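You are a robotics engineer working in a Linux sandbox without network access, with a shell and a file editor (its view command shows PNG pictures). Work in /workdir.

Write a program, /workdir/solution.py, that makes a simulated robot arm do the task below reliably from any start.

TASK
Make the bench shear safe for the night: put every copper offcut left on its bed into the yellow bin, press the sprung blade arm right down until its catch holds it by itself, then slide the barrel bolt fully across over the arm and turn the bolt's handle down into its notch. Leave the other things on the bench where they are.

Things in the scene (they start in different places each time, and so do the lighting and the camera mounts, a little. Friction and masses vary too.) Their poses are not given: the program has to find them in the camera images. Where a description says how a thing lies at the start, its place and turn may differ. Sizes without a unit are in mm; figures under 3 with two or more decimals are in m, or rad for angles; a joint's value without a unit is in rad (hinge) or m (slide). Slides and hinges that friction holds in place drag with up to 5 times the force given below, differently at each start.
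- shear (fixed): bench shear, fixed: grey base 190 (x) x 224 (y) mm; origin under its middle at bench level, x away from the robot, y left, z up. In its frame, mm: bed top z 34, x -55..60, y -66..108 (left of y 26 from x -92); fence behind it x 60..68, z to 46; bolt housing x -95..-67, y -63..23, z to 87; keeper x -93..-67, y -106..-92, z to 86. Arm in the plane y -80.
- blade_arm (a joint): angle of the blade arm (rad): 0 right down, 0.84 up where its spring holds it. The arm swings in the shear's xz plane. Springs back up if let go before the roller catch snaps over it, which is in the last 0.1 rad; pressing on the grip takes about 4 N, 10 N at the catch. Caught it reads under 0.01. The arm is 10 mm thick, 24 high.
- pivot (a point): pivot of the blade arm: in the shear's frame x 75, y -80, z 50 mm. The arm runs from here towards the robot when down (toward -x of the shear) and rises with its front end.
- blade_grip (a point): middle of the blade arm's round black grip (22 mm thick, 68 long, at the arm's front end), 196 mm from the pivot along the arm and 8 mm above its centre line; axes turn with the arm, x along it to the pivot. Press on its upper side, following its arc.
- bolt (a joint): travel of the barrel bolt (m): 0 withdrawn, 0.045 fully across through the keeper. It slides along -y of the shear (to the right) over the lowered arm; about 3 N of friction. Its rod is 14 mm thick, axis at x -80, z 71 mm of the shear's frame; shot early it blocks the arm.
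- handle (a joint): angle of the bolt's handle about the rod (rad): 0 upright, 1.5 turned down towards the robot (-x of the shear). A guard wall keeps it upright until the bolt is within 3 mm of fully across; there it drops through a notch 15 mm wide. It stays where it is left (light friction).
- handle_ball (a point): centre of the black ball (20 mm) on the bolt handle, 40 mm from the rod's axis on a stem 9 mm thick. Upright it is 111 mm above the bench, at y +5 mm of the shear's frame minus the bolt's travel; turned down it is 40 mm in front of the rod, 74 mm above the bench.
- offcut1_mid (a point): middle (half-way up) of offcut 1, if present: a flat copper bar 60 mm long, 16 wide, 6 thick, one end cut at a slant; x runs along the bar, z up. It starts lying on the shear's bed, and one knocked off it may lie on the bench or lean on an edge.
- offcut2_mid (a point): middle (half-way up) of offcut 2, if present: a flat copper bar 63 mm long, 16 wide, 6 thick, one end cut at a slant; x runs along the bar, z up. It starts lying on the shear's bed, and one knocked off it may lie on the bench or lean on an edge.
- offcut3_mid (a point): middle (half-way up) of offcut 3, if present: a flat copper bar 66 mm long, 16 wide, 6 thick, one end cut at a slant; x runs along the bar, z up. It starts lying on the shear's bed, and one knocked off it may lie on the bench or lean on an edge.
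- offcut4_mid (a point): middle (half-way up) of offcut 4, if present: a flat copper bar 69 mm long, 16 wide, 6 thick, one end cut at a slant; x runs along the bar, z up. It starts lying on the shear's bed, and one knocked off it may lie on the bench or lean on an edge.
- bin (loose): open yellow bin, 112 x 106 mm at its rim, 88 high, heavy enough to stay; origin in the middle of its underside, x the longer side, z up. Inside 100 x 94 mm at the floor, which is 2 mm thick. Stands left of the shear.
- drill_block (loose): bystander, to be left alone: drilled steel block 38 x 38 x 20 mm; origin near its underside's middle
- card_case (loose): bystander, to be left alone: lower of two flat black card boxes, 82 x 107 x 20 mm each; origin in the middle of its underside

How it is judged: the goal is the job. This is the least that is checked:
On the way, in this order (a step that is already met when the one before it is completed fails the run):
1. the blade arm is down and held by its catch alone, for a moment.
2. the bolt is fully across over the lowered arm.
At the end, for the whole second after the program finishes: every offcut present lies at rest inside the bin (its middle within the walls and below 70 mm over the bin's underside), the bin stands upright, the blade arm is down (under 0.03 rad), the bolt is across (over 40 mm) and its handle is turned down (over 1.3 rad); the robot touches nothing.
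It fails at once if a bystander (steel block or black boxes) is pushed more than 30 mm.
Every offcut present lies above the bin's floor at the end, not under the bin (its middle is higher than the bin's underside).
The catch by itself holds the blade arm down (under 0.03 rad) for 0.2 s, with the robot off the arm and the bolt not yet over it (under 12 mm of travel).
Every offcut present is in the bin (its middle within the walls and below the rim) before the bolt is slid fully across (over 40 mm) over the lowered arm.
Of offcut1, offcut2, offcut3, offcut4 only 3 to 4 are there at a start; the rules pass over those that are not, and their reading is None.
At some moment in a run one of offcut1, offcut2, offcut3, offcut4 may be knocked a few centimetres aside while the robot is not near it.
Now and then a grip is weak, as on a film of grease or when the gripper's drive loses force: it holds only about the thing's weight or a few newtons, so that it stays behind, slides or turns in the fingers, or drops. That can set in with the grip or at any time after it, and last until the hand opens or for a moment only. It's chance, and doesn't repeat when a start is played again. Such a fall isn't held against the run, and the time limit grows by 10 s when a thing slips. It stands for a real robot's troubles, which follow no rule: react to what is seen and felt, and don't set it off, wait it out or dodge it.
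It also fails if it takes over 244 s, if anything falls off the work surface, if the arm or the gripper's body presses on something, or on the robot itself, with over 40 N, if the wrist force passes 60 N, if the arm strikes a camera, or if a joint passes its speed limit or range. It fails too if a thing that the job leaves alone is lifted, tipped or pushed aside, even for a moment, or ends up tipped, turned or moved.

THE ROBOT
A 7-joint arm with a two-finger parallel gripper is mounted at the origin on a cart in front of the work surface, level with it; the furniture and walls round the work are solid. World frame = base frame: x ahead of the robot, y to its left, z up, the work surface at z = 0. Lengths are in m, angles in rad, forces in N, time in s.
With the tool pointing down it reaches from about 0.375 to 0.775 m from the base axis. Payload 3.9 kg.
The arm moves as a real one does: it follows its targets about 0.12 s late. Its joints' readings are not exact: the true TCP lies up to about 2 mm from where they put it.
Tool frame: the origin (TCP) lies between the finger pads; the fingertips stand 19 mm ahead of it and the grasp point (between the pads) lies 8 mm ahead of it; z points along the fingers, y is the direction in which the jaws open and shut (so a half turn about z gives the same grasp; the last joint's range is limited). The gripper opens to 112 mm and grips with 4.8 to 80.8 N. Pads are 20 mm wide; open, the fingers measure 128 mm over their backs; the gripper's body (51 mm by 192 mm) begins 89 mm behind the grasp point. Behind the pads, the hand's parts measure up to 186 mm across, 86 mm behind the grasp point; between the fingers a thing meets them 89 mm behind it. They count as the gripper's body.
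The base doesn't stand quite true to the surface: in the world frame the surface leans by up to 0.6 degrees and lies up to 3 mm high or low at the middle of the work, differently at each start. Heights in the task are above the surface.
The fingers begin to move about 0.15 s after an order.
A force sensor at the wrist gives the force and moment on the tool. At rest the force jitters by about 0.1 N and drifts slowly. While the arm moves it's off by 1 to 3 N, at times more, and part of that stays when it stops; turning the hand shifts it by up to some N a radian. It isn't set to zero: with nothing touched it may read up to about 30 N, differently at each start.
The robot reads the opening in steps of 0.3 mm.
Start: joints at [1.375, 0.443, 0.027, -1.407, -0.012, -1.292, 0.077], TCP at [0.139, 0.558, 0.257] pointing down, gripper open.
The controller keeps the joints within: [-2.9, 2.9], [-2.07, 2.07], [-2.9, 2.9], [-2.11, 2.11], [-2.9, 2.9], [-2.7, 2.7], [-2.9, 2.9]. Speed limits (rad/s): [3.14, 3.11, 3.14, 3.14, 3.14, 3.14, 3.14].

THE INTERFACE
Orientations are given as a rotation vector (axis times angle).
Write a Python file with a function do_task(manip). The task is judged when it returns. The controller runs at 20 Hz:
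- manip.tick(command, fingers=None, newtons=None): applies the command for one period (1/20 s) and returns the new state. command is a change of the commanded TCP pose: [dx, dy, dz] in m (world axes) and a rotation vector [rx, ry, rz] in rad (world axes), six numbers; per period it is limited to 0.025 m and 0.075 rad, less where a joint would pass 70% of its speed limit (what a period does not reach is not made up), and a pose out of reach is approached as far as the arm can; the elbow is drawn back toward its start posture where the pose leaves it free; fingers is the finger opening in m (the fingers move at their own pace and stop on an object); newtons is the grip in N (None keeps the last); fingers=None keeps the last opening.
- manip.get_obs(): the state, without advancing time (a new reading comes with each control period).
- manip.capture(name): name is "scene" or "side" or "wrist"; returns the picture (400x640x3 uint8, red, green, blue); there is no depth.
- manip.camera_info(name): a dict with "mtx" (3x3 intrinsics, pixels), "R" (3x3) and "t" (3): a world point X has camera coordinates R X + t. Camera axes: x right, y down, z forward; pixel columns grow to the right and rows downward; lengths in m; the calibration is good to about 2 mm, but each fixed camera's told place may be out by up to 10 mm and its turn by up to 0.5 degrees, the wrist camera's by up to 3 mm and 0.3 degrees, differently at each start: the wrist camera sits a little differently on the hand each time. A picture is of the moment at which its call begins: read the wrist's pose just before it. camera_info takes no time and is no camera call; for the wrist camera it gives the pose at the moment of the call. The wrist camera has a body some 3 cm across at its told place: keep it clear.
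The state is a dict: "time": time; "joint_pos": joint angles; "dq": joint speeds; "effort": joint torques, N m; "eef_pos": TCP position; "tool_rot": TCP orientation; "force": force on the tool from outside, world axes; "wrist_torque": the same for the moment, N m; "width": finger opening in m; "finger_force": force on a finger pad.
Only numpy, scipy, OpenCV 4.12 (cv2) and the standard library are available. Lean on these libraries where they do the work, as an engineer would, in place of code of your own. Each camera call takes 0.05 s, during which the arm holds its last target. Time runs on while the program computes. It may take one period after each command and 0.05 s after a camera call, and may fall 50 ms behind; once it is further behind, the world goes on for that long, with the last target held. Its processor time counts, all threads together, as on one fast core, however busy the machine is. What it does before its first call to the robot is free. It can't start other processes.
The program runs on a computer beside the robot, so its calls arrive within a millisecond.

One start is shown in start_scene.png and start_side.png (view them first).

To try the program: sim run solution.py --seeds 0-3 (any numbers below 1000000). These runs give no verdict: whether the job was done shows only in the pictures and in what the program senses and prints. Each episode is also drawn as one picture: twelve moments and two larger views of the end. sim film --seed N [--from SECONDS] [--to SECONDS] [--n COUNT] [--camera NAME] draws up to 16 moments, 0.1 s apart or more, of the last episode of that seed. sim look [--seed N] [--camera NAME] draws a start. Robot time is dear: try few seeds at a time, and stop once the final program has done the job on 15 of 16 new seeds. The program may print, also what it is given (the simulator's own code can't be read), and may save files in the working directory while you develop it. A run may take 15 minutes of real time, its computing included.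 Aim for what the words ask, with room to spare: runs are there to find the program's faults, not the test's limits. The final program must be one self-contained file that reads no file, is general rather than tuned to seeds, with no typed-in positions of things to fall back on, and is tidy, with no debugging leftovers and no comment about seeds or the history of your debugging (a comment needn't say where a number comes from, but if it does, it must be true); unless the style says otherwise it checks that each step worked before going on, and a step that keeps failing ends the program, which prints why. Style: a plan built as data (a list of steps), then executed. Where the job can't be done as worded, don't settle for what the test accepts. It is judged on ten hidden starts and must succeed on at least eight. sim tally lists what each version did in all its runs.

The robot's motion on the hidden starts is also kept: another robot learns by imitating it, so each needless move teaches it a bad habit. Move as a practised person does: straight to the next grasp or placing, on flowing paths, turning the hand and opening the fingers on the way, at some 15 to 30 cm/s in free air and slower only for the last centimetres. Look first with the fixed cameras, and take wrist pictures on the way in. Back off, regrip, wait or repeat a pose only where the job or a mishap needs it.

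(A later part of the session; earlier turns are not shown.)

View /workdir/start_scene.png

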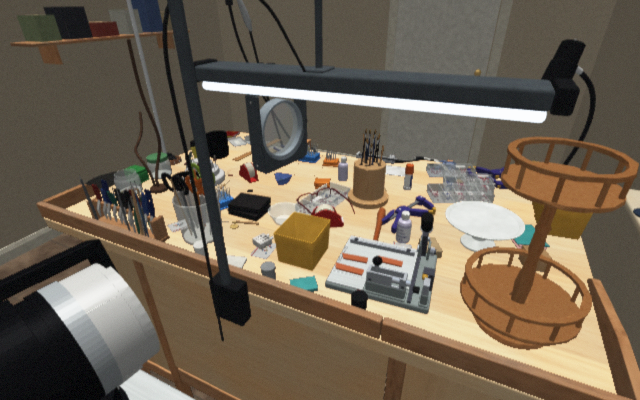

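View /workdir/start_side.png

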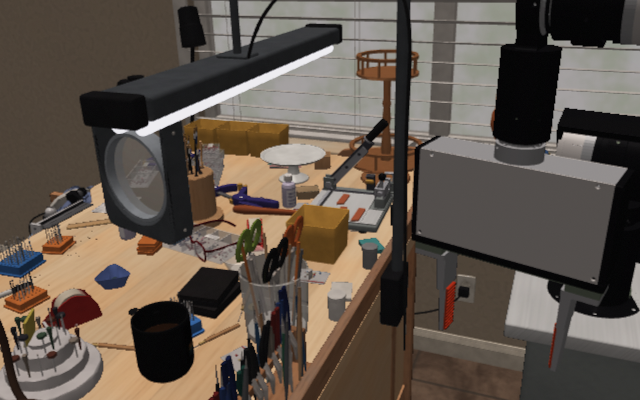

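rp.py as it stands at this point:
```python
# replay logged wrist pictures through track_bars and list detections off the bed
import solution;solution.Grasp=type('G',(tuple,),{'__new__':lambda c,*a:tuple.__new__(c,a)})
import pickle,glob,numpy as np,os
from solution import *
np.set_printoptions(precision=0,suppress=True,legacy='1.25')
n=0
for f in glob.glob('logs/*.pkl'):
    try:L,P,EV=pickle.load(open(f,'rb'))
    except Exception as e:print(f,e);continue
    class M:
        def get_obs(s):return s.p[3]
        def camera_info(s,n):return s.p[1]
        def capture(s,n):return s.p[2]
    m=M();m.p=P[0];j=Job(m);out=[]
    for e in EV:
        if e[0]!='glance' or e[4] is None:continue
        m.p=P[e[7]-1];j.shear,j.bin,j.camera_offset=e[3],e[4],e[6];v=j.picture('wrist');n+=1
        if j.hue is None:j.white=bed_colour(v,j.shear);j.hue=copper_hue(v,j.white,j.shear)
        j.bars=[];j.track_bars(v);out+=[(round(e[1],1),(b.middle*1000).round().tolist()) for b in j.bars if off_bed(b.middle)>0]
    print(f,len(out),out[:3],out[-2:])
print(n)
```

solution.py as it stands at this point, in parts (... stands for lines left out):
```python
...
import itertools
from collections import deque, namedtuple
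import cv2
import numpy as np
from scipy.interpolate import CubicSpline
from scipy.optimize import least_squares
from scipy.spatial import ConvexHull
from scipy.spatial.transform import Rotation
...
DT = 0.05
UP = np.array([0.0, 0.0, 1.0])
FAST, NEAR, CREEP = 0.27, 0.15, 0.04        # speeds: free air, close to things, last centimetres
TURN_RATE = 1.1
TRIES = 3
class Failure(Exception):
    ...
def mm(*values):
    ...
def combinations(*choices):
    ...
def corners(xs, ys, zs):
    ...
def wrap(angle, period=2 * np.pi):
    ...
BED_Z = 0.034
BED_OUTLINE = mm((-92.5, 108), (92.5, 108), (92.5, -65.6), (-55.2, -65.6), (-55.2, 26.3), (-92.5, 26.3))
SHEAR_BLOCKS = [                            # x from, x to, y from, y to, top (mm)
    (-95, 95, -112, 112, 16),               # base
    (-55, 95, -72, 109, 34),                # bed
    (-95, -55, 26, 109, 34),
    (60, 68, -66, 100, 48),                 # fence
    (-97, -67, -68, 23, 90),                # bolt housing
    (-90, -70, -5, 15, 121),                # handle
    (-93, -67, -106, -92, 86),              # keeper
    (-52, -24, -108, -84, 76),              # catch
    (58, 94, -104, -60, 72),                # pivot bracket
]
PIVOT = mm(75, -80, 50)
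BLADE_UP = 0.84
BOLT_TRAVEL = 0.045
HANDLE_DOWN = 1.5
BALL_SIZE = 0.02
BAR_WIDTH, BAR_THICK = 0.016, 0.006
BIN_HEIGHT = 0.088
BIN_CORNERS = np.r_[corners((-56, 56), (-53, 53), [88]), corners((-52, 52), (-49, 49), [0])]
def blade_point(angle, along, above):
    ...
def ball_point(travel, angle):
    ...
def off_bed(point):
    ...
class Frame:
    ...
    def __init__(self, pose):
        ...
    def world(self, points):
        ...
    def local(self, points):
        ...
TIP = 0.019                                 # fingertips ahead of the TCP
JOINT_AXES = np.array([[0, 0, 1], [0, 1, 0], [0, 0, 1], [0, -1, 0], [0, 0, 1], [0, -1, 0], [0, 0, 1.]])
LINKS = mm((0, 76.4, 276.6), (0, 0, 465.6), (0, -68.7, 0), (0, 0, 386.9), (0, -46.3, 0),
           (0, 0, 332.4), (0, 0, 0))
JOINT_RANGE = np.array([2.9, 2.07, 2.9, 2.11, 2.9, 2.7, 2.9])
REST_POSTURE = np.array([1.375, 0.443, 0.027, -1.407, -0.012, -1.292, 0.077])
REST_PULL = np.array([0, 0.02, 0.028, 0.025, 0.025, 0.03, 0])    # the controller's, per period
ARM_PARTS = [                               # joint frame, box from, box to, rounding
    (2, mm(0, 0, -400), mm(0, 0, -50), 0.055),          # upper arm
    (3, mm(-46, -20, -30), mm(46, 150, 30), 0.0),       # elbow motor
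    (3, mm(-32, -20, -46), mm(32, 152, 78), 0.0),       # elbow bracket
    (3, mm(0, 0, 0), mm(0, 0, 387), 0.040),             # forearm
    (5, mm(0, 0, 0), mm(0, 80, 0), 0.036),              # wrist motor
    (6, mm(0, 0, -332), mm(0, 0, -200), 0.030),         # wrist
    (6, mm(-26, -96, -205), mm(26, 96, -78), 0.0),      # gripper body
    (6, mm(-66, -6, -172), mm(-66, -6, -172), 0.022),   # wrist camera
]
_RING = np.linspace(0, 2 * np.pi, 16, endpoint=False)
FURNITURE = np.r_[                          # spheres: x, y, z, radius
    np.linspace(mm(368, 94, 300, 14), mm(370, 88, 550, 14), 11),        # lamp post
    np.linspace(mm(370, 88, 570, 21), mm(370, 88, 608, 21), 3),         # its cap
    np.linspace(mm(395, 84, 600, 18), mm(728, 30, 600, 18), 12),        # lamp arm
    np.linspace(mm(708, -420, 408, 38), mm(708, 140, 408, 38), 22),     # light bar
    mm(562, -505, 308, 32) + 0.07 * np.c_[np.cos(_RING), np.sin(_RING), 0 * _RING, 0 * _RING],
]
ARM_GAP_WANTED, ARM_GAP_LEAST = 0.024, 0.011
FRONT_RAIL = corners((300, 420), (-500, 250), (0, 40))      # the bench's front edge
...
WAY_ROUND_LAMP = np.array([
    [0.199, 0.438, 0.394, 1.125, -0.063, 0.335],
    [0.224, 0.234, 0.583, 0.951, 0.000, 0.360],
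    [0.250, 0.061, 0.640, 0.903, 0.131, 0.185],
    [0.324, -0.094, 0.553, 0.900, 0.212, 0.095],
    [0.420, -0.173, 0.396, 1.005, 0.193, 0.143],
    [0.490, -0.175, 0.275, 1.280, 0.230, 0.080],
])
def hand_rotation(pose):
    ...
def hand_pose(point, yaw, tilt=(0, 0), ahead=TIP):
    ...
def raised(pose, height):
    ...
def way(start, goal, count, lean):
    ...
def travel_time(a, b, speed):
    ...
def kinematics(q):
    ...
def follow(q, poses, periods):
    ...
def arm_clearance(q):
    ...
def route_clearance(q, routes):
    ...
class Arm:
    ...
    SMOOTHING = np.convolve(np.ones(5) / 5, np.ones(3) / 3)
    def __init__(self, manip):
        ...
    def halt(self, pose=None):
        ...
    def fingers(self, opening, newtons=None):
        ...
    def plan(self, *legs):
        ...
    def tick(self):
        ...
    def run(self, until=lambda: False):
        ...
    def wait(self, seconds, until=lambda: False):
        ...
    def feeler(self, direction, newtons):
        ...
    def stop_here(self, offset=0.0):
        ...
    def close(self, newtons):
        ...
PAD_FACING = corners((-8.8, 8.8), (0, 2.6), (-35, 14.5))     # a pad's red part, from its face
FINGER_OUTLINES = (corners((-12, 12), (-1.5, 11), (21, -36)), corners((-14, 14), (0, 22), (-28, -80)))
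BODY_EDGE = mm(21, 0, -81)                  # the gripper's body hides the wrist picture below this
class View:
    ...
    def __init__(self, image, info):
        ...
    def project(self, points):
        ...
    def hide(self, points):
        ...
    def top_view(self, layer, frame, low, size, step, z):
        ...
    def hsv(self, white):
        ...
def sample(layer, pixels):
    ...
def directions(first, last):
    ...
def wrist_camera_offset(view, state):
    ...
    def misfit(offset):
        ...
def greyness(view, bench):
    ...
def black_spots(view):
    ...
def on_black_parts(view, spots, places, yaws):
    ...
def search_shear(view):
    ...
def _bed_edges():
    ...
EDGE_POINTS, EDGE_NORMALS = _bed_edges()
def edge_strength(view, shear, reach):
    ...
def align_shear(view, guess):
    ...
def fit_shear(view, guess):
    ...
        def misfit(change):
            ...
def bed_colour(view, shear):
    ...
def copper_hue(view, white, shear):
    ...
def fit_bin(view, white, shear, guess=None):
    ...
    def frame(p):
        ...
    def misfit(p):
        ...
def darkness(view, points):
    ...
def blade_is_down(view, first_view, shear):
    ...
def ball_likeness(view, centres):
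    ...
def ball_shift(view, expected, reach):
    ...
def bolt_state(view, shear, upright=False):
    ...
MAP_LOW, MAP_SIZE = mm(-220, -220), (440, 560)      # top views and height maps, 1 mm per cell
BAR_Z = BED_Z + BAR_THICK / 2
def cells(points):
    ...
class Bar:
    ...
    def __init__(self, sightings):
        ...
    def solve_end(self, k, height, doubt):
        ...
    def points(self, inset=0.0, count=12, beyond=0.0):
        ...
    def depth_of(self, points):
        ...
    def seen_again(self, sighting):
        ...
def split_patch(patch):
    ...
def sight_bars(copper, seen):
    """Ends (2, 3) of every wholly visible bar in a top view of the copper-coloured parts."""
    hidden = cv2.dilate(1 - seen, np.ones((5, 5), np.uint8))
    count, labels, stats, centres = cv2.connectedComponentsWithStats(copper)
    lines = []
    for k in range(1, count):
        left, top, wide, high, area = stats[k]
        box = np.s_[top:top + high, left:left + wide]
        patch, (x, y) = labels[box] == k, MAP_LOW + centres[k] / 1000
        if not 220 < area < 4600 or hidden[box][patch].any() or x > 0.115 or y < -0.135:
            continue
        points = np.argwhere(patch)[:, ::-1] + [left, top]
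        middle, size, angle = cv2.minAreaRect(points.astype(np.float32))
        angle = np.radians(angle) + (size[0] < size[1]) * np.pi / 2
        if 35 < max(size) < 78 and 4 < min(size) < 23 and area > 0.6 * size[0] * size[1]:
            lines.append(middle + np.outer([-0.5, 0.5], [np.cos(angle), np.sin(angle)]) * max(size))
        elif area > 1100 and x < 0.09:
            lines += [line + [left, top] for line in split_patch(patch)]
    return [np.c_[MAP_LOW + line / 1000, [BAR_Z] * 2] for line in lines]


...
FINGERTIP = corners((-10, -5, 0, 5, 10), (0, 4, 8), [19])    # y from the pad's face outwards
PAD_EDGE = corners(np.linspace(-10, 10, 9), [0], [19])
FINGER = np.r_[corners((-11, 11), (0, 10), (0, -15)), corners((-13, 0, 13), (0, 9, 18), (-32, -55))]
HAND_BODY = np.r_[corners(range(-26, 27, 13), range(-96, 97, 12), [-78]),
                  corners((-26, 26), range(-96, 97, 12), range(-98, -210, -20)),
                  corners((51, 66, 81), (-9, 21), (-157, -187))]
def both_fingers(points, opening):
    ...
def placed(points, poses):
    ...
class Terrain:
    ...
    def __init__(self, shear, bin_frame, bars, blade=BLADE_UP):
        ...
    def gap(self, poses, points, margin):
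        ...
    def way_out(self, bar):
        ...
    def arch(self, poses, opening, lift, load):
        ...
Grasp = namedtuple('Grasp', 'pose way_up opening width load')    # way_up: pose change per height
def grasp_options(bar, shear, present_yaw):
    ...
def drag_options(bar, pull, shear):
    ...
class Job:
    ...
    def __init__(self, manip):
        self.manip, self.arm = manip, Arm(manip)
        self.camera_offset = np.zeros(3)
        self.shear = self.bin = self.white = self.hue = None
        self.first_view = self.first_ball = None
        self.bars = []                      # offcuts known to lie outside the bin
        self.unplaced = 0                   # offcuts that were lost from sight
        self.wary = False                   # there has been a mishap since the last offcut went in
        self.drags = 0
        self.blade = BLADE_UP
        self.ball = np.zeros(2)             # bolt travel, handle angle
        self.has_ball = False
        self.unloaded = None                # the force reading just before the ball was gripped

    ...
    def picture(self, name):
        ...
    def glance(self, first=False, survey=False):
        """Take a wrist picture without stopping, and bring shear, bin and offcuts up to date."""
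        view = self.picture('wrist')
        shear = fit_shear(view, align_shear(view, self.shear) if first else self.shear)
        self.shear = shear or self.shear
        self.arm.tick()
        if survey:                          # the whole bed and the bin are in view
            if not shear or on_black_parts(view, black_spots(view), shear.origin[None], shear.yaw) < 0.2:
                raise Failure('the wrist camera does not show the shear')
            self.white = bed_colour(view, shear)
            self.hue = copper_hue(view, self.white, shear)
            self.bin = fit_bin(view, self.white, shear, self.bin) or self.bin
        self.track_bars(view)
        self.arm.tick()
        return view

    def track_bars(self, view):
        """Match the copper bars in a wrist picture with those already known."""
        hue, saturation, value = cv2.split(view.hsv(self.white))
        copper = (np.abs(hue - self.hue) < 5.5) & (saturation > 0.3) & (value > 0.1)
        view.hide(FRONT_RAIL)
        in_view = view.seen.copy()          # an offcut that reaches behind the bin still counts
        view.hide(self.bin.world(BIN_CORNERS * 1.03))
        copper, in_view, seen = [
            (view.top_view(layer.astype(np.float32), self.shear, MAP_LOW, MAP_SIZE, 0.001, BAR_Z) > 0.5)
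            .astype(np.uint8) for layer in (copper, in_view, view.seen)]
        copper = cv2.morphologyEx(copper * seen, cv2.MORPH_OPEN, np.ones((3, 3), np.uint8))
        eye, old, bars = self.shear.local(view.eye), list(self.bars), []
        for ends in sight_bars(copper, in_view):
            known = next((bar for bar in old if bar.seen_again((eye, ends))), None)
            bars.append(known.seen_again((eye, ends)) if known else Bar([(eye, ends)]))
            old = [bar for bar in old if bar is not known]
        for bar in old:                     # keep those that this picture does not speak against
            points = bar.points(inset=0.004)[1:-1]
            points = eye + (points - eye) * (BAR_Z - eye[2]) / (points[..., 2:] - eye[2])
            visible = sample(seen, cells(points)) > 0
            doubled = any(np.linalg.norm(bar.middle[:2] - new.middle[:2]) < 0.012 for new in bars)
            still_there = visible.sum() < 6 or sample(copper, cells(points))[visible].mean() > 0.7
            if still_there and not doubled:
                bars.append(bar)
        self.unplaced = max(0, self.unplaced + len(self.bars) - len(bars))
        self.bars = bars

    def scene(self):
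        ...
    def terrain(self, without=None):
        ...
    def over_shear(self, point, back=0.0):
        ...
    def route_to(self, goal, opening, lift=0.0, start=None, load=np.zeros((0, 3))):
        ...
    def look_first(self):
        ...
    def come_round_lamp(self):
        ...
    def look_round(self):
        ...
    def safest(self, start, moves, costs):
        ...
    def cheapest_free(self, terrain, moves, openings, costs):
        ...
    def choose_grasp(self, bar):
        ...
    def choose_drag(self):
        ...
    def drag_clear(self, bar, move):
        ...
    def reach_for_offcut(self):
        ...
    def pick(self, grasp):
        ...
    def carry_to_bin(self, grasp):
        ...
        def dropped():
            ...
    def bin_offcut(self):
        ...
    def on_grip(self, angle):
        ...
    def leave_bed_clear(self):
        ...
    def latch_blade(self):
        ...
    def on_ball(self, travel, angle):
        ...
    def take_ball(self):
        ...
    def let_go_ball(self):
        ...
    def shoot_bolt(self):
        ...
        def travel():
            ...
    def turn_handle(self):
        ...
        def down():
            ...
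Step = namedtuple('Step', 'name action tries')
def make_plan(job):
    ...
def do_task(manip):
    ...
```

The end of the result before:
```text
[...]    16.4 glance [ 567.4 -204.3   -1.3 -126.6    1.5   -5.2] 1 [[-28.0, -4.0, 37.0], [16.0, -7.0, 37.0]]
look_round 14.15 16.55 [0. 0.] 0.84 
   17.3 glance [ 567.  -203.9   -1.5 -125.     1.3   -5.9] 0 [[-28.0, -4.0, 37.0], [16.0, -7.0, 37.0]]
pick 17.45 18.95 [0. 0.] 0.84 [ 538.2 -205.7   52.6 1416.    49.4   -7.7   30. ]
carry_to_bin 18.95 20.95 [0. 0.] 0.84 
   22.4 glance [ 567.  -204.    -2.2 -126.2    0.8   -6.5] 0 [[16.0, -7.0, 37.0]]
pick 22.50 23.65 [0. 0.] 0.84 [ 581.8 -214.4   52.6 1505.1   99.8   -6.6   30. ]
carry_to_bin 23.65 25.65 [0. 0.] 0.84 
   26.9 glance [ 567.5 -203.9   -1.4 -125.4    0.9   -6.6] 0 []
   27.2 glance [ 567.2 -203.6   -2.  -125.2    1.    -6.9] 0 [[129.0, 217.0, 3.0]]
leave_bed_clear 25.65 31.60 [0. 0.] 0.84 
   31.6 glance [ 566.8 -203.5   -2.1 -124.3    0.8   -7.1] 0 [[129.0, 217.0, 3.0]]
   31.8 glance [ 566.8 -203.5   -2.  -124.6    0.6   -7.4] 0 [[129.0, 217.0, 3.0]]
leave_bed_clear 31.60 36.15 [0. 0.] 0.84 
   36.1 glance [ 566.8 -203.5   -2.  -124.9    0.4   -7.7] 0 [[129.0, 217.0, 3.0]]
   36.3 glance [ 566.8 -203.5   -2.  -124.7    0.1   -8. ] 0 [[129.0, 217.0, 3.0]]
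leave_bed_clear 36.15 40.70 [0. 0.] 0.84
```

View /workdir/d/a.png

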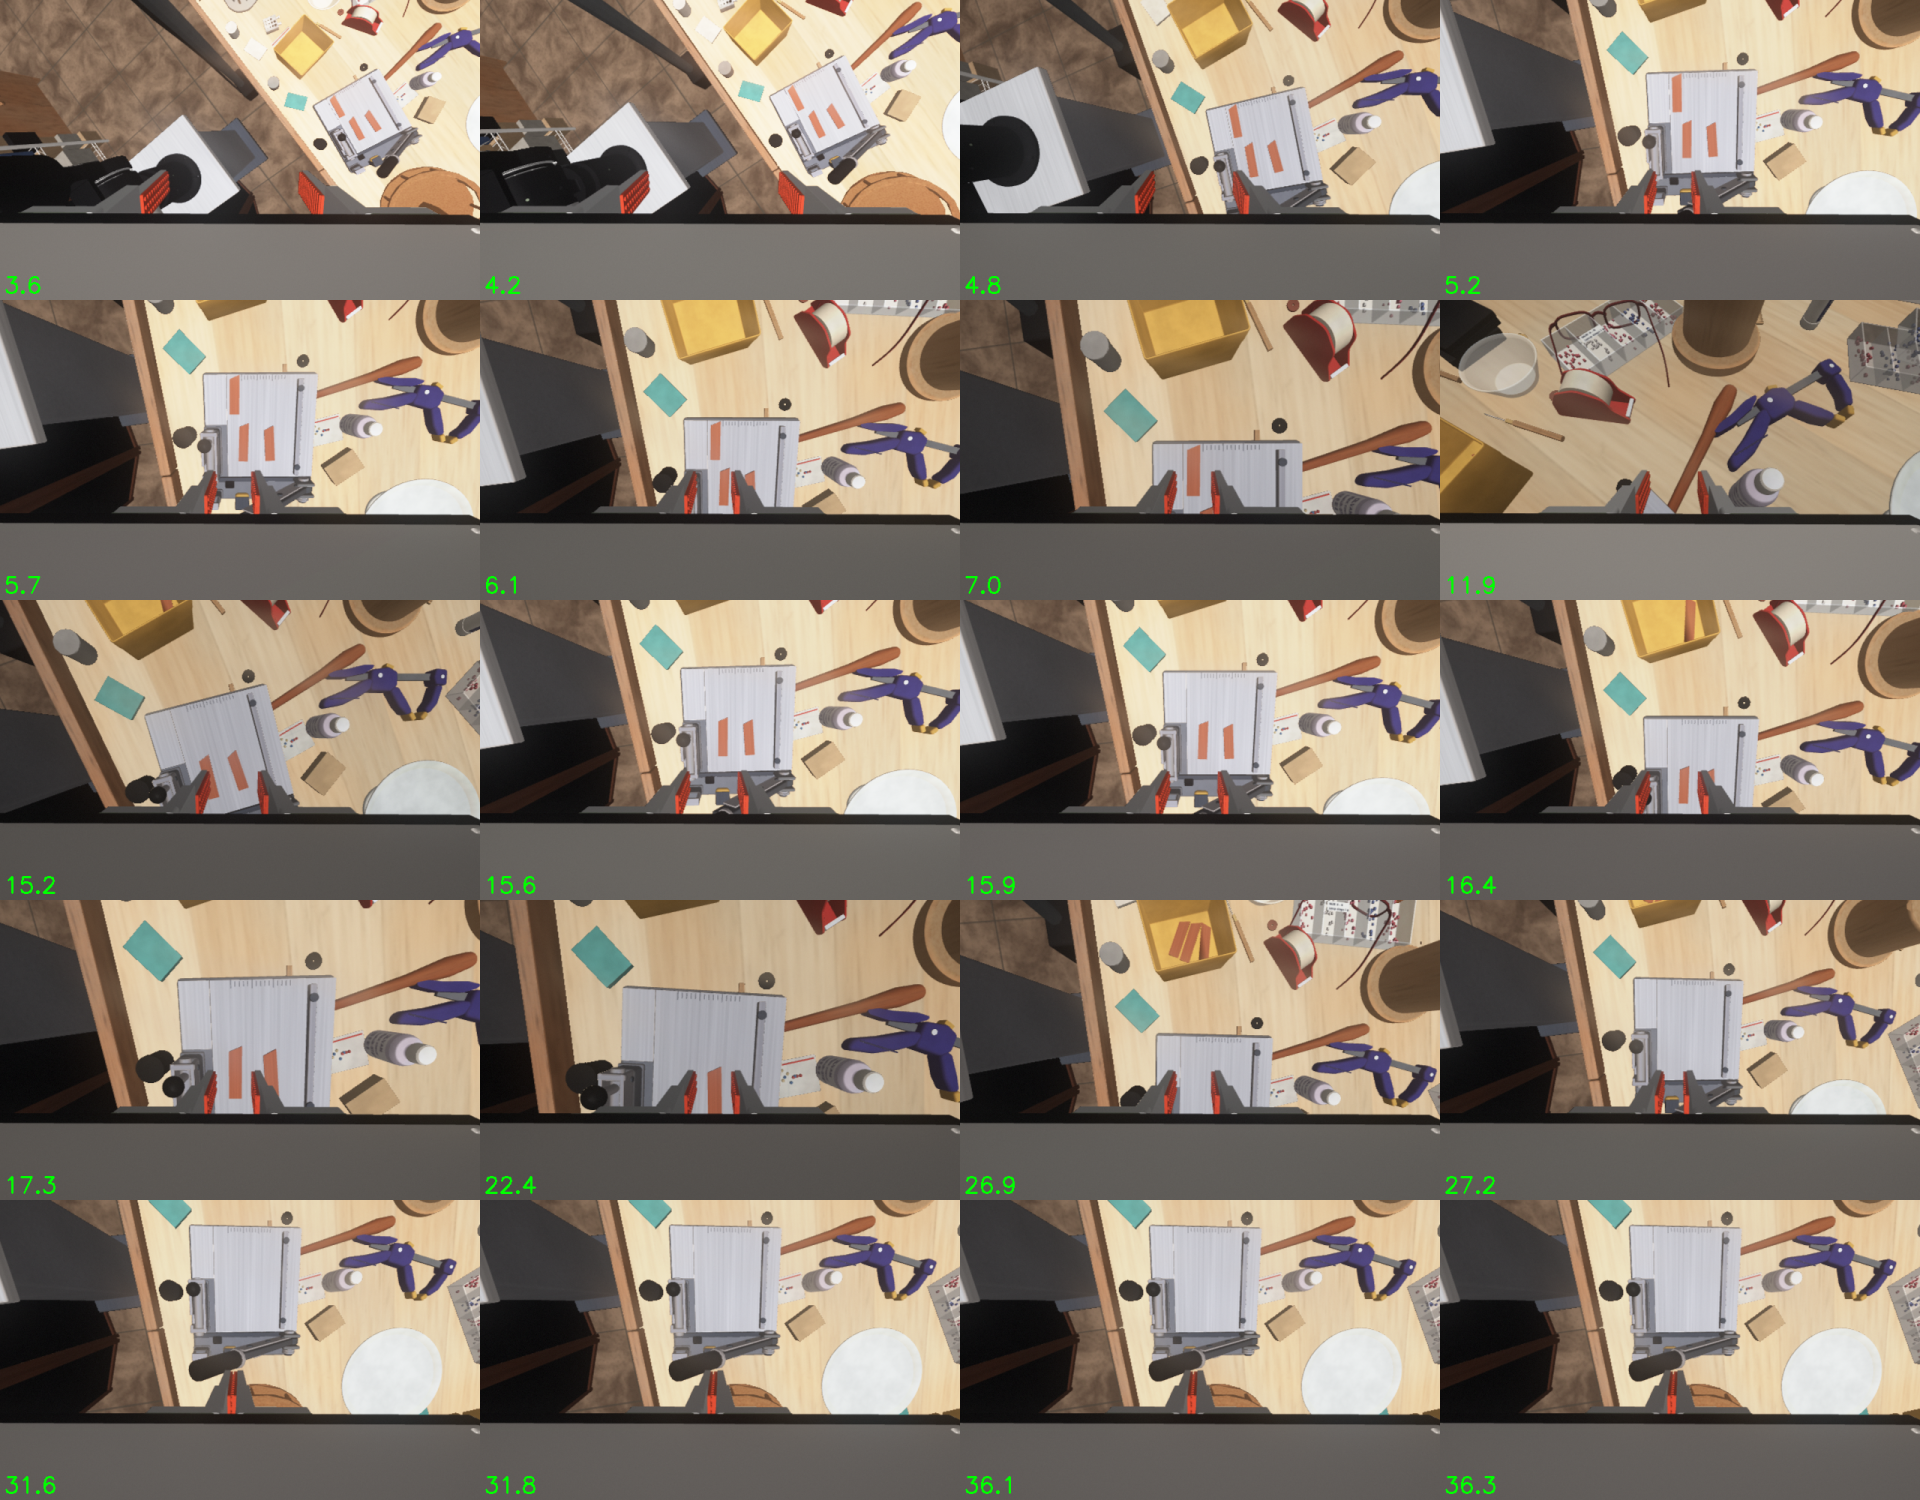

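```bash
cd /workdir && cat > e25.py <<'EOF'
exec(open('ed.py').read())
between("    def track_bars(","        copper = cv2.morphologyEx(copper * seen",'''    def mapped(self, view, mask):
        """A mask of the picture as seen from above, at the height of the offcuts on the bed."""
        layer = view.top_view(mask.astype(np.float32), self.shear, MAP_LOW, MAP_SIZE, 0.001, BAR_Z)
        return (layer > 0.5).astype(np.uint8)

    def note_clutter(self, view):
        """Remember where reddish things stand, so that none is later taken for a fallen offcut."""
        hue, saturation, _ = cv2.split(view.hsv(self.white))
        reddish = self.mapped(view, ((hue < self.hue + 6) | (hue > 330)) & (saturation > 0.3))
        reddish = cv2.morphologyEx(reddish, cv2.MORPH_OPEN, np.ones((5, 5), np.uint8))
        self.clutter |= cv2.dilate(reddish, np.ones((31, 31), np.uint8))

    def may_be_offcut(self, ends):
        """Away from the shear, a copper bar counts only if it is new and an offcut is missing."""
        middle = ends.mean(0)
        column, row = cells(middle).astype(int)
        return off_bed(middle) < 0.045 or (self.unplaced and not self.clutter[row, column])

    def track_bars(self, view):
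        """Match the copper bars in a wrist picture with those already known."""
        hue, saturation, value = cv2.split(view.hsv(self.white))
        copper = self.mapped(view, (np.abs(hue - self.hue) < 5.5) & (saturation > 0.3) & (value > 0.1))
        view.hide(FRONT_RAIL)
        in_view = self.mapped(view, view.seen)      # an offcut reaching behind the bin still counts
        view.hide(self.bin.world(BIN_CORNERS * 1.03))
        seen = self.mapped(view, view.seen)
''')
rep('''            bars.append(known.seen_again((eye, ends)) if known else Bar([(eye, ends)]))
            old = [bar for bar in old if bar is not known]
''','''            if known:
                old.remove(known)
                bars.append(known.seen_again((eye, ends)))
            elif self.may_be_offcut(ends):
                bars.append(Bar([(eye, ends)]))
''')
rep('''            self.bin = fit_bin(view, self.white, shear, self.bin) or self.bin
''','''            self.bin = fit_bin(view, self.white, shear, self.bin) or self.bin
            self.arm.tick()
            self.note_clutter(view)
''')
rep('''        self.first_view = self.first_ball = None
''','''        self.first_view = self.first_ball = None
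        self.clutter = np.zeros(MAP_SIZE[::-1], np.uint8)
''')
rep("hidden[box][patch].any() or x > 0.115 or y < -0.135:","hidden[box][patch].any() or x > 0.085 or y < -0.11:")
rep("elif area > 1100 and x < 0.09:","elif area > 1100:")
rep('''    """Ends (2, 3) of every wholly visible bar in a top view of the copper-coloured parts."""''','''    """Ends (2, 3) of every wholly visible bar in a top view of the copper-coloured parts.

    Nothing is looked for behind the shear or to its right: fence and blade arm bar those ways.
    """''')
save()
s=open('rp.py').read()
s=s.replace("        j.bars=[];j.track_bars(v)","        if e[1]<4.5:j.note_clutter(v)\n        j.unplaced=int(e[1]>4.5);j.bars=[];j.track_bars(v)").replace("    print(f,len","    C.append(cv2.resize(j.clutter*255,None,fx=.5,fy=.5)[::-1]);print(f,len").replace("n=0\n","n=0;C=[]\n")+"while len(C)%7:C.append(C[0]*0)\ncv2.imwrite('d/a.png',np.vstack([np.hstack(C[i:i+7]) for i in range(0,len(C),7)]))\n"
open('rp.py','w').write(s)
EOF
python3 e25.py; python3 rp.py
```

View /workdir/d/a.png

```text
logs/3459348712.pkl 0 [] []
logs/178431585.pkl 0 [] []
logs/1779086354.pkl 0 [] []
logs/3906336030.pkl 22 [(9.2, [-28.0, 130.0, 3.0]), (9.6, [-28.0, 131.0, 3.0]), (10.6, [-28.0, 131.0, 3.0])] [(45.4, [15.0, 146.0, 3.0]), (46.9, [16.0, 146.0, 3.0])]
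logs/2026043199.pkl 0 [] []
logs/87704176.pkl 0 [] []
logs/2425465130.pkl 0 [] []
logs/1042896943.pkl 0 [] []
logs/1004920889.pkl 0 [] []
logs/2206851795.pkl 0 [] []
logs/4044077859.pkl 3 [(12.8, [-45.0, 147.0, 3.0]), (13.1, [-45.0, 147.0, 3.0]), (14.3, [-44.0, 150.0, 3.0])] [(13.1, [-45.0, 147.0, 3.0]), (14.3, [-44.0, 150.0, 3.0])]
logs/2376286240.pkl 0 [] []
logs/322832790.pkl 0 [] []
logs/4093299574.pkl 0 [] []
logs/2008932752.pkl 0 [] []
logs/4051495264.pkl 0 [] []
logs/3718512611.pkl 0 [] []
logs/311733008.pkl 0 [] []
logs/2702859139.pkl 0 [] []
218
```

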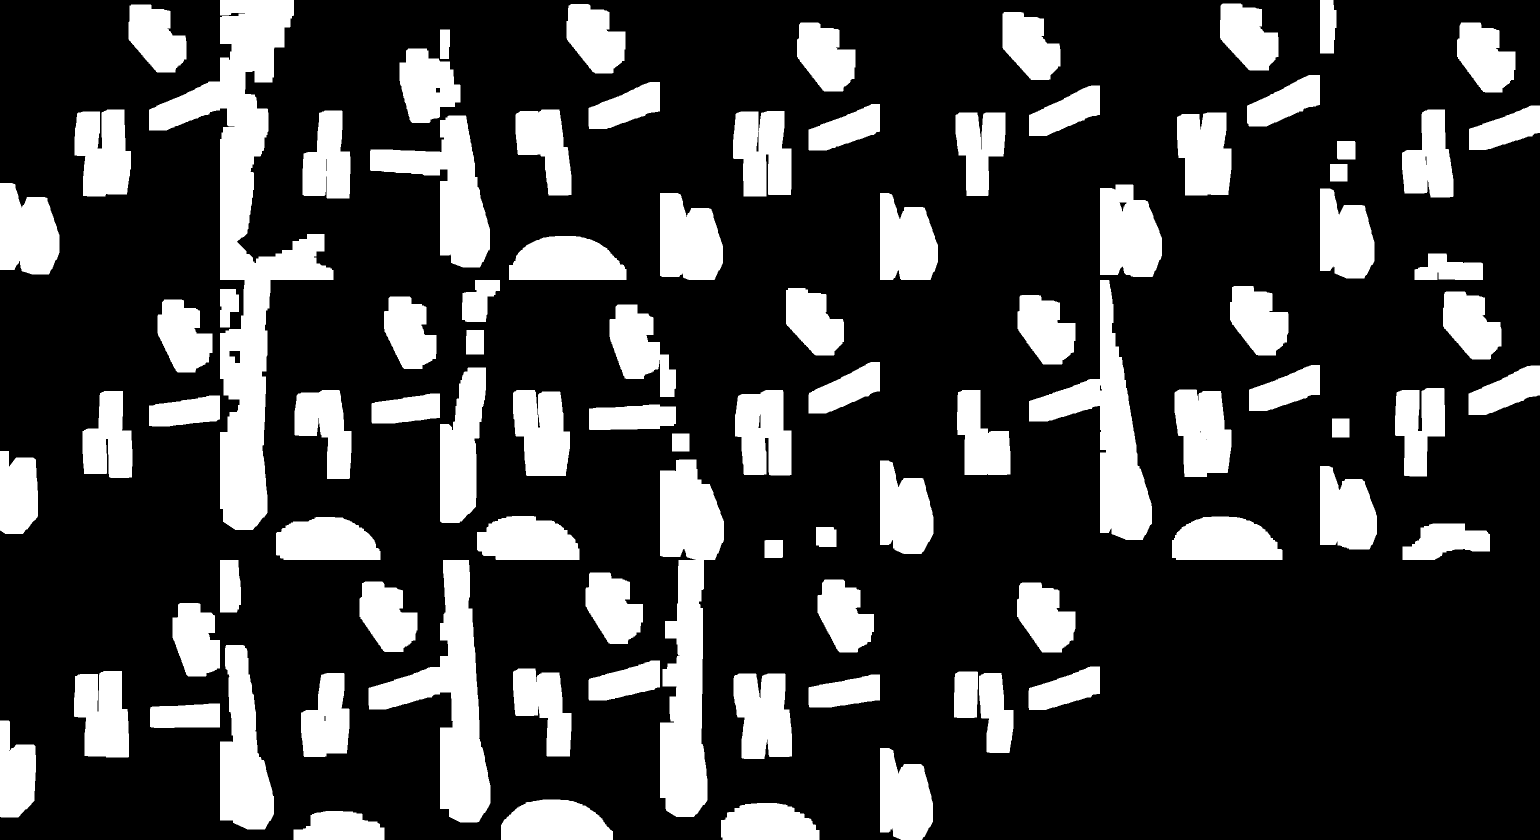

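```bash
cd /workdir && awk '{ if (length($0) > 105) print FILENAME": "FNR": "length($0) }' solution.py; wc -l solution.py; sim run solution.py --seeds 300
```

```bash
cd /workdir && sed -n 1,460p solution.py
```

```bash
cd /workdir && sed -n 460,900p solution.py
```

```bash
cd /workdir && sed -n 900,1400p solution.py
```

```text
1324 solution.py
seed 300: ran (29.6 s)
  peaks (forces smoothed over 0.04 s; joint_speed as a share of its limit): {'wrist_N': 18.45, 'joint_speed': 0.35}
  printed:
    Done: offcuts binned, blade arm latched, bolt across, handle down.
seed 300 drawn, picture: /workdir/pics/film_106_300.png
1 run
```

```text
"""Make the bench shear safe: bin the offcuts, latch the blade arm, shoot and lock the bolt.

Units are m, rad, N and s. A hand pose is [x, y, z, yaw, tilt_x, tilt_y] in the world: the hand
points down, is turned by yaw, and is then tilted by the rotation vector (tilt_x, tilt_y, 0).
The shear, the bin and the offcuts are found in the pictures. Only the fixed furniture that the
arm must keep clear of (lamp, carousel, the bench's front rail) and the way past it are given by
position.
"""
import itertools
from collections import deque, namedtuple

import cv2
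import numpy as np
from scipy.interpolate import CubicSpline
from scipy.optimize import least_squares
from scipy.spatial import ConvexHull
from scipy.spatial.transform import Rotation

cv2.setNumThreads(1)

DT = 0.05
UP = np.array([0.0, 0.0, 1.0])
FAST, NEAR, CREEP = 0.27, 0.15, 0.04        # speeds: free air, close to things, last centimetres
TURN_RATE = 1.1
TRIES = 3


class Failure(Exception):
    """A step did not work; the text says why."""


def mm(*values):
    return np.array(values, float) / 1000


def combinations(*choices):
    """All combinations of the choices, as one flat array per choice."""
    return [grid.ravel() for grid in np.meshgrid(*choices, indexing='ij')]


def corners(xs, ys, zs):
    """All combinations of the given coordinates (mm), as points in m."""
    return np.transpose(combinations(xs, ys, zs)) / 1000


def wrap(angle, period=2 * np.pi):
    return (angle + period / 2) % period - period / 2


# ---------------------------------------------------------------------------------------------
# The shear, in its own frame
# ---------------------------------------------------------------------------------------------
BED_Z = 0.034
BED_OUTLINE = mm((-92.5, 108), (92.5, 108), (92.5, -65.6), (-55.2, -65.6), (-55.2, 26.3), (-92.5, 26.3))
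SHEAR_BLOCKS = [                            # x from, x to, y from, y to, top (mm)
    (-95, 95, -112, 112, 16),               # base
    (-55, 95, -72, 109, 34),                # bed
    (-95, -55, 26, 109, 34),
    (60, 68, -66, 100, 48),                 # fence
    (-97, -67, -68, 23, 90),                # bolt housing
    (-90, -70, -5, 15, 121),                # handle
    (-93, -67, -106, -92, 86),              # keeper
    (-52, -24, -108, -84, 76),              # catch
    (58, 94, -104, -60, 72),                # pivot bracket
]
PIVOT = mm(75, -80, 50)
BLADE_UP = 0.84
BOLT_TRAVEL = 0.045
HANDLE_DOWN = 1.5
BALL_SIZE = 0.02
BAR_WIDTH, BAR_THICK = 0.016, 0.006
BIN_HEIGHT = 0.088
BIN_CORNERS = np.r_[corners((-56, 56), (-53, 53), [88]), corners((-52, 52), (-49, 49), [0])]


def blade_point(angle, along, above):
    """The point `along` the blade arm from its pivot and `above` its centre line."""
    c, s = np.cos(angle), np.sin(angle)
    return PIVOT + np.stack(np.broadcast_arrays(above * s - along * c, 0.0,
                                                along * s + above * c), -1)


def ball_point(travel, angle):
    """Centre of the bolt handle's ball."""
    return np.stack(np.broadcast_arrays(-0.080 - 0.040 * np.sin(angle), 0.005 - travel,
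                                        0.071 + 0.040 * np.cos(angle)), -1)


def off_bed(point):
    """How far a point lies outside the bed's outline (negative inside)."""
    return -cv2.pointPolygonTest(BED_OUTLINE.astype(np.float32), tuple(map(float, point[:2])), True)


class Frame:
    """Where a thing stands in the world: [x, y, z, yaw, tilt_x, tilt_y]."""

    def __init__(self, pose):
        self.pose = np.array(pose, float)
        self.origin, self.yaw = self.pose[:3], self.pose[3]
        self.rot = (Rotation.from_rotvec([*self.pose[4:], 0])
                    * Rotation.from_rotvec([0, 0, self.yaw])).as_matrix()

    def world(self, points):
        return points @ self.rot.T + self.origin

    def local(self, points):
        return (points - self.origin) @ self.rot


# ---------------------------------------------------------------------------------------------
# The robot and the furniture round it
# ---------------------------------------------------------------------------------------------
TIP = 0.019                                 # fingertips ahead of the TCP
JOINT_AXES = np.array([[0, 0, 1], [0, 1, 0], [0, 0, 1], [0, -1, 0], [0, 0, 1], [0, -1, 0], [0, 0, 1.]])
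LINKS = mm((0, 76.4, 276.6), (0, 0, 465.6), (0, -68.7, 0), (0, 0, 386.9), (0, -46.3, 0),
           (0, 0, 332.4), (0, 0, 0))
JOINT_RANGE = np.array([2.9, 2.07, 2.9, 2.11, 2.9, 2.7, 2.9])
REST_POSTURE = np.array([1.375, 0.443, 0.027, -1.407, -0.012, -1.292, 0.077])
REST_PULL = np.array([0, 0.02, 0.028, 0.025, 0.025, 0.03, 0])    # the controller's, per period
ARM_PARTS = [                               # joint frame, box from, box to, rounding
    (2, mm(0, 0, -400), mm(0, 0, -50), 0.055),          # upper arm
    (3, mm(-46, -20, -30), mm(46, 150, 30), 0.0),       # elbow motor
    (3, mm(-32, -20, -46), mm(32, 152, 78), 0.0),       # elbow bracket
    (3, mm(0, 0, 0), mm(0, 0, 387), 0.040),             # forearm
    (5, mm(0, 0, 0), mm(0, 80, 0), 0.036),              # wrist motor
    (6, mm(0, 0, -332), mm(0, 0, -200), 0.030),         # wrist
    (6, mm(-26, -96, -205), mm(26, 96, -78), 0.0),      # gripper body
    (6, mm(-66, -6, -172), mm(-66, -6, -172), 0.022),   # wrist camera
]
_RING = np.linspace(0, 2 * np.pi, 16, endpoint=False)
FURNITURE = np.r_[                          # spheres: x, y, z, radius
    np.linspace(mm(368, 94, 300, 14), mm(370, 88, 550, 14), 11),        # lamp post
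    np.linspace(mm(370, 88, 570, 21), mm(370, 88, 608, 21), 3),         # its cap
    np.linspace(mm(395, 84, 600, 18), mm(728, 30, 600, 18), 12),        # lamp arm
    np.linspace(mm(708, -420, 408, 38), mm(708, 140, 408, 38), 22),     # light bar
    mm(562, -505, 308, 32) + 0.07 * np.c_[np.cos(_RING), np.sin(_RING), 0 * _RING, 0 * _RING],
]
ARM_GAP_WANTED, ARM_GAP_LEAST = 0.024, 0.011
FRONT_RAIL = corners((300, 420), (-500, 250), (0, 40))      # the bench's front edge

# The lamp post stands in the arm's swing and a screen stands close behind the elbow, so the hand
# comes to the work between the base and the post, at the height of the post's top.
WAY_ROUND_LAMP = np.array([
    [0.199, 0.438, 0.394, 1.125, -0.063, 0.335],
    [0.224, 0.234, 0.583, 0.951, 0.000, 0.360],
    [0.250, 0.061, 0.640, 0.903, 0.131, 0.185],
    [0.324, -0.094, 0.553, 0.900, 0.212, 0.095],
    [0.420, -0.173, 0.396, 1.005, 0.193, 0.143],
    [0.490, -0.175, 0.275, 1.280, 0.230, 0.080],
])


def hand_rotation(pose):
    pose = np.asarray(pose)
    turn = Rotation.from_rotvec(pose[..., 3:4] * UP) * Rotation.from_rotvec([np.pi, 0, 0])
    return Rotation.from_rotvec(pose[..., [4, 5, 5]] * [1, 1, 0]) * turn


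def hand_pose(point, yaw, tilt=(0, 0), ahead=TIP):
    """The pose that puts the spot `ahead` of the TCP, on the hand's axis, at `point`."""
    pose = np.concatenate([point, np.expand_dims(yaw, -1), tilt], -1)
    pose[..., :3] -= hand_rotation(pose).apply([0, 0, ahead])
    return pose


def raised(pose, height):
    return pose + [0, 0, height, 0, 0, 0]


def way(start, goal, count, lean):
    """Poses along a straight line, the wrist leaning away from the lamp in the middle of it."""
    bulge = np.outer(np.sin(np.linspace(0, np.pi, count)), [0, 0, 0, 0, lean, -lean])
    return np.linspace(start, goal, count, axis=-2) + bulge


def travel_time(a, b, speed):
    step = b - a
    return np.maximum(np.linalg.norm(step[..., :3], axis=-1) / speed,
                      np.linalg.norm(step[..., 3:], axis=-1) / TURN_RATE)


def kinematics(q):
    """Origins (8, N, 3; the last is the TCP) and rotations (7, N, 3, 3) of the joint frames."""
    turns = Rotation.from_rotvec((q.T[:, :, None] * JOINT_AXES[:, None]).reshape(-1, 3))
    rots = np.array(list(itertools.accumulate(turns.as_matrix().reshape(7, -1, 3, 3), np.matmul)))
    links = np.einsum('jnab,jb->jna', rots, LINKS)
    return np.concatenate([0 * links[:1], np.cumsum(links, 0)]), rots


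def follow(q, poses, periods):
    """The postures (N, 7) the controller takes when sent to `poses` over so many periods."""
    goal = hand_rotation(poses) * Rotation.from_rotvec([0, 0, np.pi])
    pull = (1 - np.exp(-REST_PULL * periods[:, None])) * (REST_POSTURE - q)
    for _ in range(2):
        origins, rots = kinematics(q)
        axes = np.einsum('jnab,jb->jna', rots, JOINT_AXES)
        jac = np.concatenate([np.cross(axes, origins[7] - origins[:7]), axes], 2).transpose(1, 2, 0)
        error = np.c_[poses[:, :3] - origins[7],
                      (goal * Rotation.from_matrix(rots[6]).inv()).as_rotvec()]
        error -= np.einsum('nij,nj->ni', jac, pull)
        gain = np.linalg.solve(jac @ jac.transpose(0, 2, 1) + 1e-5 * np.eye(6), error[..., None])
        q, pull = q + pull + (jac * gain).sum(1), 0 * pull
    return q


def arm_clearance(q):
    """Least gap between arm and furniture; the way to a joint's limit counts as a gap too."""
    origins, rots = kinematics(q)
    gap = 0.15 * (JOINT_RANGE - np.abs(q)).min(1)
    for joint, low, high, rounding in ARM_PARTS:
        points = (FURNITURE[:, :3] - origins[joint if joint < 6 else 7][:, None]) @ rots[joint]
        outside = np.maximum(low - points, points - high)
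        distance = np.sqrt((np.maximum(outside, 0) ** 2).sum(2))
        gap = np.minimum(gap, (distance - FURNITURE[:, 3]).min(1) - rounding)
    return gap


def route_clearance(q, routes):
    """The arm's clearance at each pose of N routes (N, poses, 6) that start at posture q."""
    postures = [np.tile(q, (len(routes), 1))]
    for before, pose in zip(routes.swapaxes(0, 1), routes.swapaxes(0, 1)[1:]):
        postures.append(follow(postures[-1], pose, travel_time(before, pose, NEAR) / DT))
    postures.append(follow(postures[-1], routes[:, -1], np.full(len(routes), 15)))      # a dwell
    return arm_clearance(np.concatenate(postures[1:])).reshape(-1, len(routes)).T


class Arm:
    """Plays a queue of set points through a moving average, which rounds corners and starts."""
    SMOOTHING = np.convolve(np.ones(5) / 5, np.ones(3) / 3)

    def __init__(self, manip):
        self.manip = manip
        self.state = manip.get_obs()
        self.rotation = Rotation.from_rotvec(self.state['tool_rot'])
        heading = self.rotation.apply([1, 0, 0])
        self.command = np.r_[self.position, np.arctan2(heading[1], heading[0]), 0, 0]
        self.opening, self.newtons = None, None
        self.halt()

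    position = property(lambda self: self.state['eef_pos'])
    force = property(lambda self: self.state['force'])
    width = property(lambda self: self.state['width'])
    posture = property(lambda self: self.state['joint_pos'])
    setpoint = property(lambda self: self.recent[-1])

    def halt(self, pose=None):
        """Drop the rest of the path and hold `pose` (by default the present command)."""
        self.queue = deque()
        self.recent = deque([self.command if pose is None else pose] * len(self.SMOOTHING),
                            len(self.SMOOTHING))

    def fingers(self, opening, newtons=None):
        self.opening, self.newtons = opening, newtons

    def plan(self, *legs):
        """Replace the rest of the path by legs (poses, speed), without a stop in between."""
        poses, times = [self.setpoint], [0.0]
        for leg, speed in legs:
            for pose in np.atleast_2d(leg):
                times.append(times[-1] + travel_time(poses[-1], pose, speed) + 1e-6)
                poses.append(pose)
        ticks = np.arange(1, np.ceil(times[-1] / DT) + 1) * DT
        self.queue = deque(np.array([np.interp(ticks, times, c) for c in np.transpose(poses)]).T)

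    def tick(self):
        self.recent.append(self.queue.popleft() if self.queue else self.setpoint)
        pose = self.SMOOTHING @ np.array(self.recent)
        rotation = hand_rotation(pose)
        change = np.r_[pose[:3] - self.command[:3], (rotation * self.rotation.inv()).as_rotvec()]
        self.state = self.manip.tick(change, self.opening, self.newtons)
        self.command, self.rotation = pose, rotation

    def run(self, until=lambda: False):
        """Move until the condition holds (True) or the path has been sent in full (False)."""
        while not until():
            if not self.queue and np.abs(self.command - self.setpoint).max() < 1e-6:
                return False
            self.tick()
        return True

    def wait(self, seconds, until=lambda: False):
        for _ in range(round(seconds / DT)):
            if until():
                return True
            self.tick()
        return until()

    def feeler(self, direction, newtons):
        """A condition: the force along `direction` has grown by so much since now."""
        start = self.force.copy()
        return lambda: (self.force - start) @ direction > newtons

    def stop_here(self, offset=0.0):
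        """Take the load off after a contact: hold the place that the hand has really reached."""
        self.halt(np.r_[self.position + offset, self.command[3:]])

    def close(self, newtons):
        """Close the fingers until they press on something or meet; returns the opening."""
        self.fingers(0.0, newtons)
        self.wait(1.0, lambda: self.state['finger_force'] > 0.5 * newtons or self.width < 0.002)
        return self.width


# ---------------------------------------------------------------------------------------------
# Pictures
# ---------------------------------------------------------------------------------------------
PAD_FACING = corners((-8.8, 8.8), (0, 2.6), (-35, 14.5))     # a pad's red part, from its face
FINGER_OUTLINES = (corners((-12, 12), (-1.5, 11), (21, -36)), corners((-14, 14), (0, 22), (-28, -80)))
BODY_EDGE = mm(21, 0, -81)                  # the gripper's body hides the wrist picture below this


class View:
    """A picture with its calibration."""

    def __init__(self, image, info):
        self.image, self.mtx = image, np.array(info['mtx'])
        self.rot, self.eye = np.array(info['R']), -np.array(info['R']).T @ info['t']
        self.seen = np.zeros(image.shape[:2], np.uint8)
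        self.seen[2:-2, 2:-2] = 1

    def project(self, points):
        pixels = (points - self.eye) @ self.rot.T @ self.mtx.T
        return pixels[..., :2] / pixels[..., 2:]

    def hide(self, points):
        """Mark what lies behind a convex body as not seen."""
        outline = cv2.convexHull(np.round(self.project(points)).astype(np.int32))
        cv2.fillConvexPoly(self.seen, outline, 0)

    def top_view(self, layer, frame, low, size, step, z):
        """Resample a layer of the picture on the frame's plane z; columns run along its x."""
        plane = np.c_[frame.rot[:, :2] * step, frame.world(np.r_[low, z]) - self.eye]
        return cv2.warpPerspective(layer, self.mtx @ self.rot @ plane, size,
                                   flags=cv2.WARP_INVERSE_MAP | cv2.INTER_LINEAR)

    def hsv(self, white):
        return cv2.cvtColor(self.image.astype(np.float32) / np.float32(white), cv2.COLOR_RGB2HSV)


def sample(layer, pixels):
    """Bilinear samples at pixels (rows, columns, 2)."""
    return cv2.remap(layer, pixels.astype(np.float32), None, cv2.INTER_LINEAR)


def directions(first, last):
    angles = np.radians(np.arange(first, last + 1, 10))
    return np.array([np.cos(angles), np.sin(angles)])


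def wrist_camera_offset(view, state):
    """How far the wrist camera sits from its told place (tool frame), from the two red pads."""
    rot = Rotation.from_rotvec(state['tool_rot']).as_matrix()
    red = (view.image[..., 0] > 1.75 * view.image[..., 1] + 4).astype(np.uint8)
    labels = cv2.connectedComponents(red)[1]
    pads = []
    for side in (-1, 1):
        pad = (PAD_FACING + [0, state['width'] / 2, 0]) * [1, side, 1]
        u, v = view.project(rot @ pad.mean(0) + state['eef_pos']).astype(int)
        counts = np.bincount(labels[v - 15:v + 15, u - 15:u + 15].ravel(), minlength=2)[1:]
        if counts.max() < 200:
            raise Failure('the wrist camera does not show the finger pads')
        across = directions(-190, 40) * [[-side], [1]]
        pixels = np.argwhere(labels == counts.argmax() + 1)[:, ::-1]
        pads.append((pad, across, (pixels @ across).max(0)))

    def misfit(offset):
        return np.concatenate([
            (view.project((pad - offset) @ rot.T + state['eef_pos']) @ across).max(0) - reach
            for pad, across, reach in pads])
    return least_squares(misfit, np.zeros(3), loss='soft_l1', x_scale=0.001).x


def greyness(view, bench):
    """A layer that is 1 where the picture is steel grey and -1 where it is as warm as the wood.

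    The levels are taken from the world points `bench`, so that the lighting does not matter.
    """
    red, _, blue = cv2.split(view.image.astype(np.float32) + 1)
    warmth = (red - blue) / (red + blue)
    steel, wood = np.percentile(sample(warmth, view.project(bench)[None]), [8, 50])
    return np.clip(4 * (0.5 - (warmth - steel) / max(wood - steel, 0.04)), -1, 1).astype(np.float32)


def black_spots(view):
    """A layer that is 1 on small black things with a light ground round them, and 0 elsewhere."""
    light = view.image.max(2).astype(np.float32)
    return np.clip(2 * (1 - cv2.blur(light, (5, 5)) / (cv2.blur(light, (25, 25)) + 20)) - 0.4, 0, 1)


def on_black_parts(view, spots, places, yaws):
    """How well the bolt's ball and the raised grip fall on black spots, per pose of the shear."""
    parts = np.array([ball_point(0.002, 0), blade_point(BLADE_UP, 0.205, 0.008)])
    turns = Rotation.from_rotvec(np.outer(yaws, UP)).as_matrix()
    return sample(spots, view.project(places[:, None] + parts @ turns.transpose(0, 2, 1))).mean(1)


def search_shear(view):
    """Rough pose of the shear: a grey plate with two black parts and warm-coloured bench round it."""
    grey = greyness(view, corners(range(440, 760, 8), range(-400, 200, 8), [20]))
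    low, size, step, half = np.array([0.25, -0.55]), (150, 225), 0.004, 45
    u, v = np.meshgrid(*[np.arange(-half, half + 1) * step * 1000] * 2)
    layers = [view.top_view(grey, Frame(np.zeros(6)), low, size, step, z) for z in (BED_Z, 0.005)]
    rows, columns = combinations(range(half, size[1] - half), range(half, size[0] - half))
    places = np.c_[low + step * np.c_[columns, rows], 0 * rows]
    spots, best = black_spots(view), (-np.inf, None)
    for yaw in np.arange(-0.5, 0.51, 0.05):
        x, y = u * np.cos(yaw) + v * np.sin(yaw), v * np.cos(yaw) - u * np.sin(yaw)
        inside = (np.abs(x) < 93) & (np.abs(y) < 110)
        rim = (np.abs(x) < 118) & (np.abs(y) < 135)
        far = inside * 1.0 - 2.0 * (rim & ~inside & (x > -90) & (y > -60))
        near = inside * 1.0 - 2.0 * (rim & ~inside & ((x < -93) | (y < -110)))
        score = sum(cv2.matchTemplate(layer, shape.astype(np.float32), cv2.TM_CCORR)
                    for layer, shape in zip(layers, (far, near))).ravel() / (2 * inside.sum())
        score += 0.6 * on_black_parts(view, spots, places, yaw)
        if score.max() > best[0]:
            best = (score.max(), np.r_[places[score.argmax()], yaw, 0, 0])
    if best[0] < 0.7:
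        raise Failure('the scene camera does not show the shear')
    return Frame(best[1])


def _bed_edges():
    """Points along the bed's outline with their outward normals."""
    points, normals = [], []
    for a, b in zip(BED_OUTLINE, np.roll(BED_OUTLINE, -1, 0)):
        length = np.linalg.norm(b - a)
        along = (b - a) / length
        for s in np.arange(0.008, length - 0.007, 0.005):
            points.append([*(a + s * along), BED_Z])
            normals.append([-along[1], along[0], 0])
    return np.array(points), np.array(normals)


EDGE_POINTS, EDGE_NORMALS = _bed_edges()


def edge_strength(view, shear, reach):
    """Offsets across the bed's outline, and the fall in brightness at each (points, offsets)."""
    blue = cv2.GaussianBlur(view.image[..., 2].astype(np.float32), (0, 0), 0.6)
    step = np.linalg.norm(view.eye - shear.origin) / view.mtx[0, 0] / 4
    offsets = np.arange(-(reach // step) - 2, reach // step + 3) * step
    lines = view.project(shear.world(EDGE_POINTS[:, None] + offsets[:, None] * EDGE_NORMALS[:, None]))
    profile = sample(blue, lines) * sample(view.seen, lines).all(1)[:, None]
    profile /= np.percentile(profile, 95) + 1
    return offsets[2:-2], (profile[:, :-4] - profile[:, 4:]) * profile[:, :-4]


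def align_shear(view, guess):
    """The pose near a guess that best meets the edges of the bed and the shear's black parts."""
    offsets, strength = edge_strength(view, guess, 0.055)
    strength = cv2.dilate(strength.clip(0, 0.08), np.ones((1, 7)))
    moves = corners(range(-36, 37, 3), range(-30, 31, 3), range(-125, 126, 25))     # x, y, yaw
    shifts = moves @ np.c_[EDGE_NORMALS[:, :2], np.cross(EDGE_POINTS, EDGE_NORMALS)[:, 2]].T
    index = ((shifts - offsets[0]) / (offsets[1] - offsets[0])).astype(int).clip(0, len(offsets) - 1)
    places, yaws = guess.world(moves * [1, 1, 0]), guess.yaw + moves[:, 2]
    best = np.argmax(strength[np.arange(len(strength)), index].mean(1) / 0.08
                     + 0.7 * on_black_parts(view, black_spots(view), places, yaws))
    return Frame(np.r_[places[best], yaws[best], 0, 0])
```

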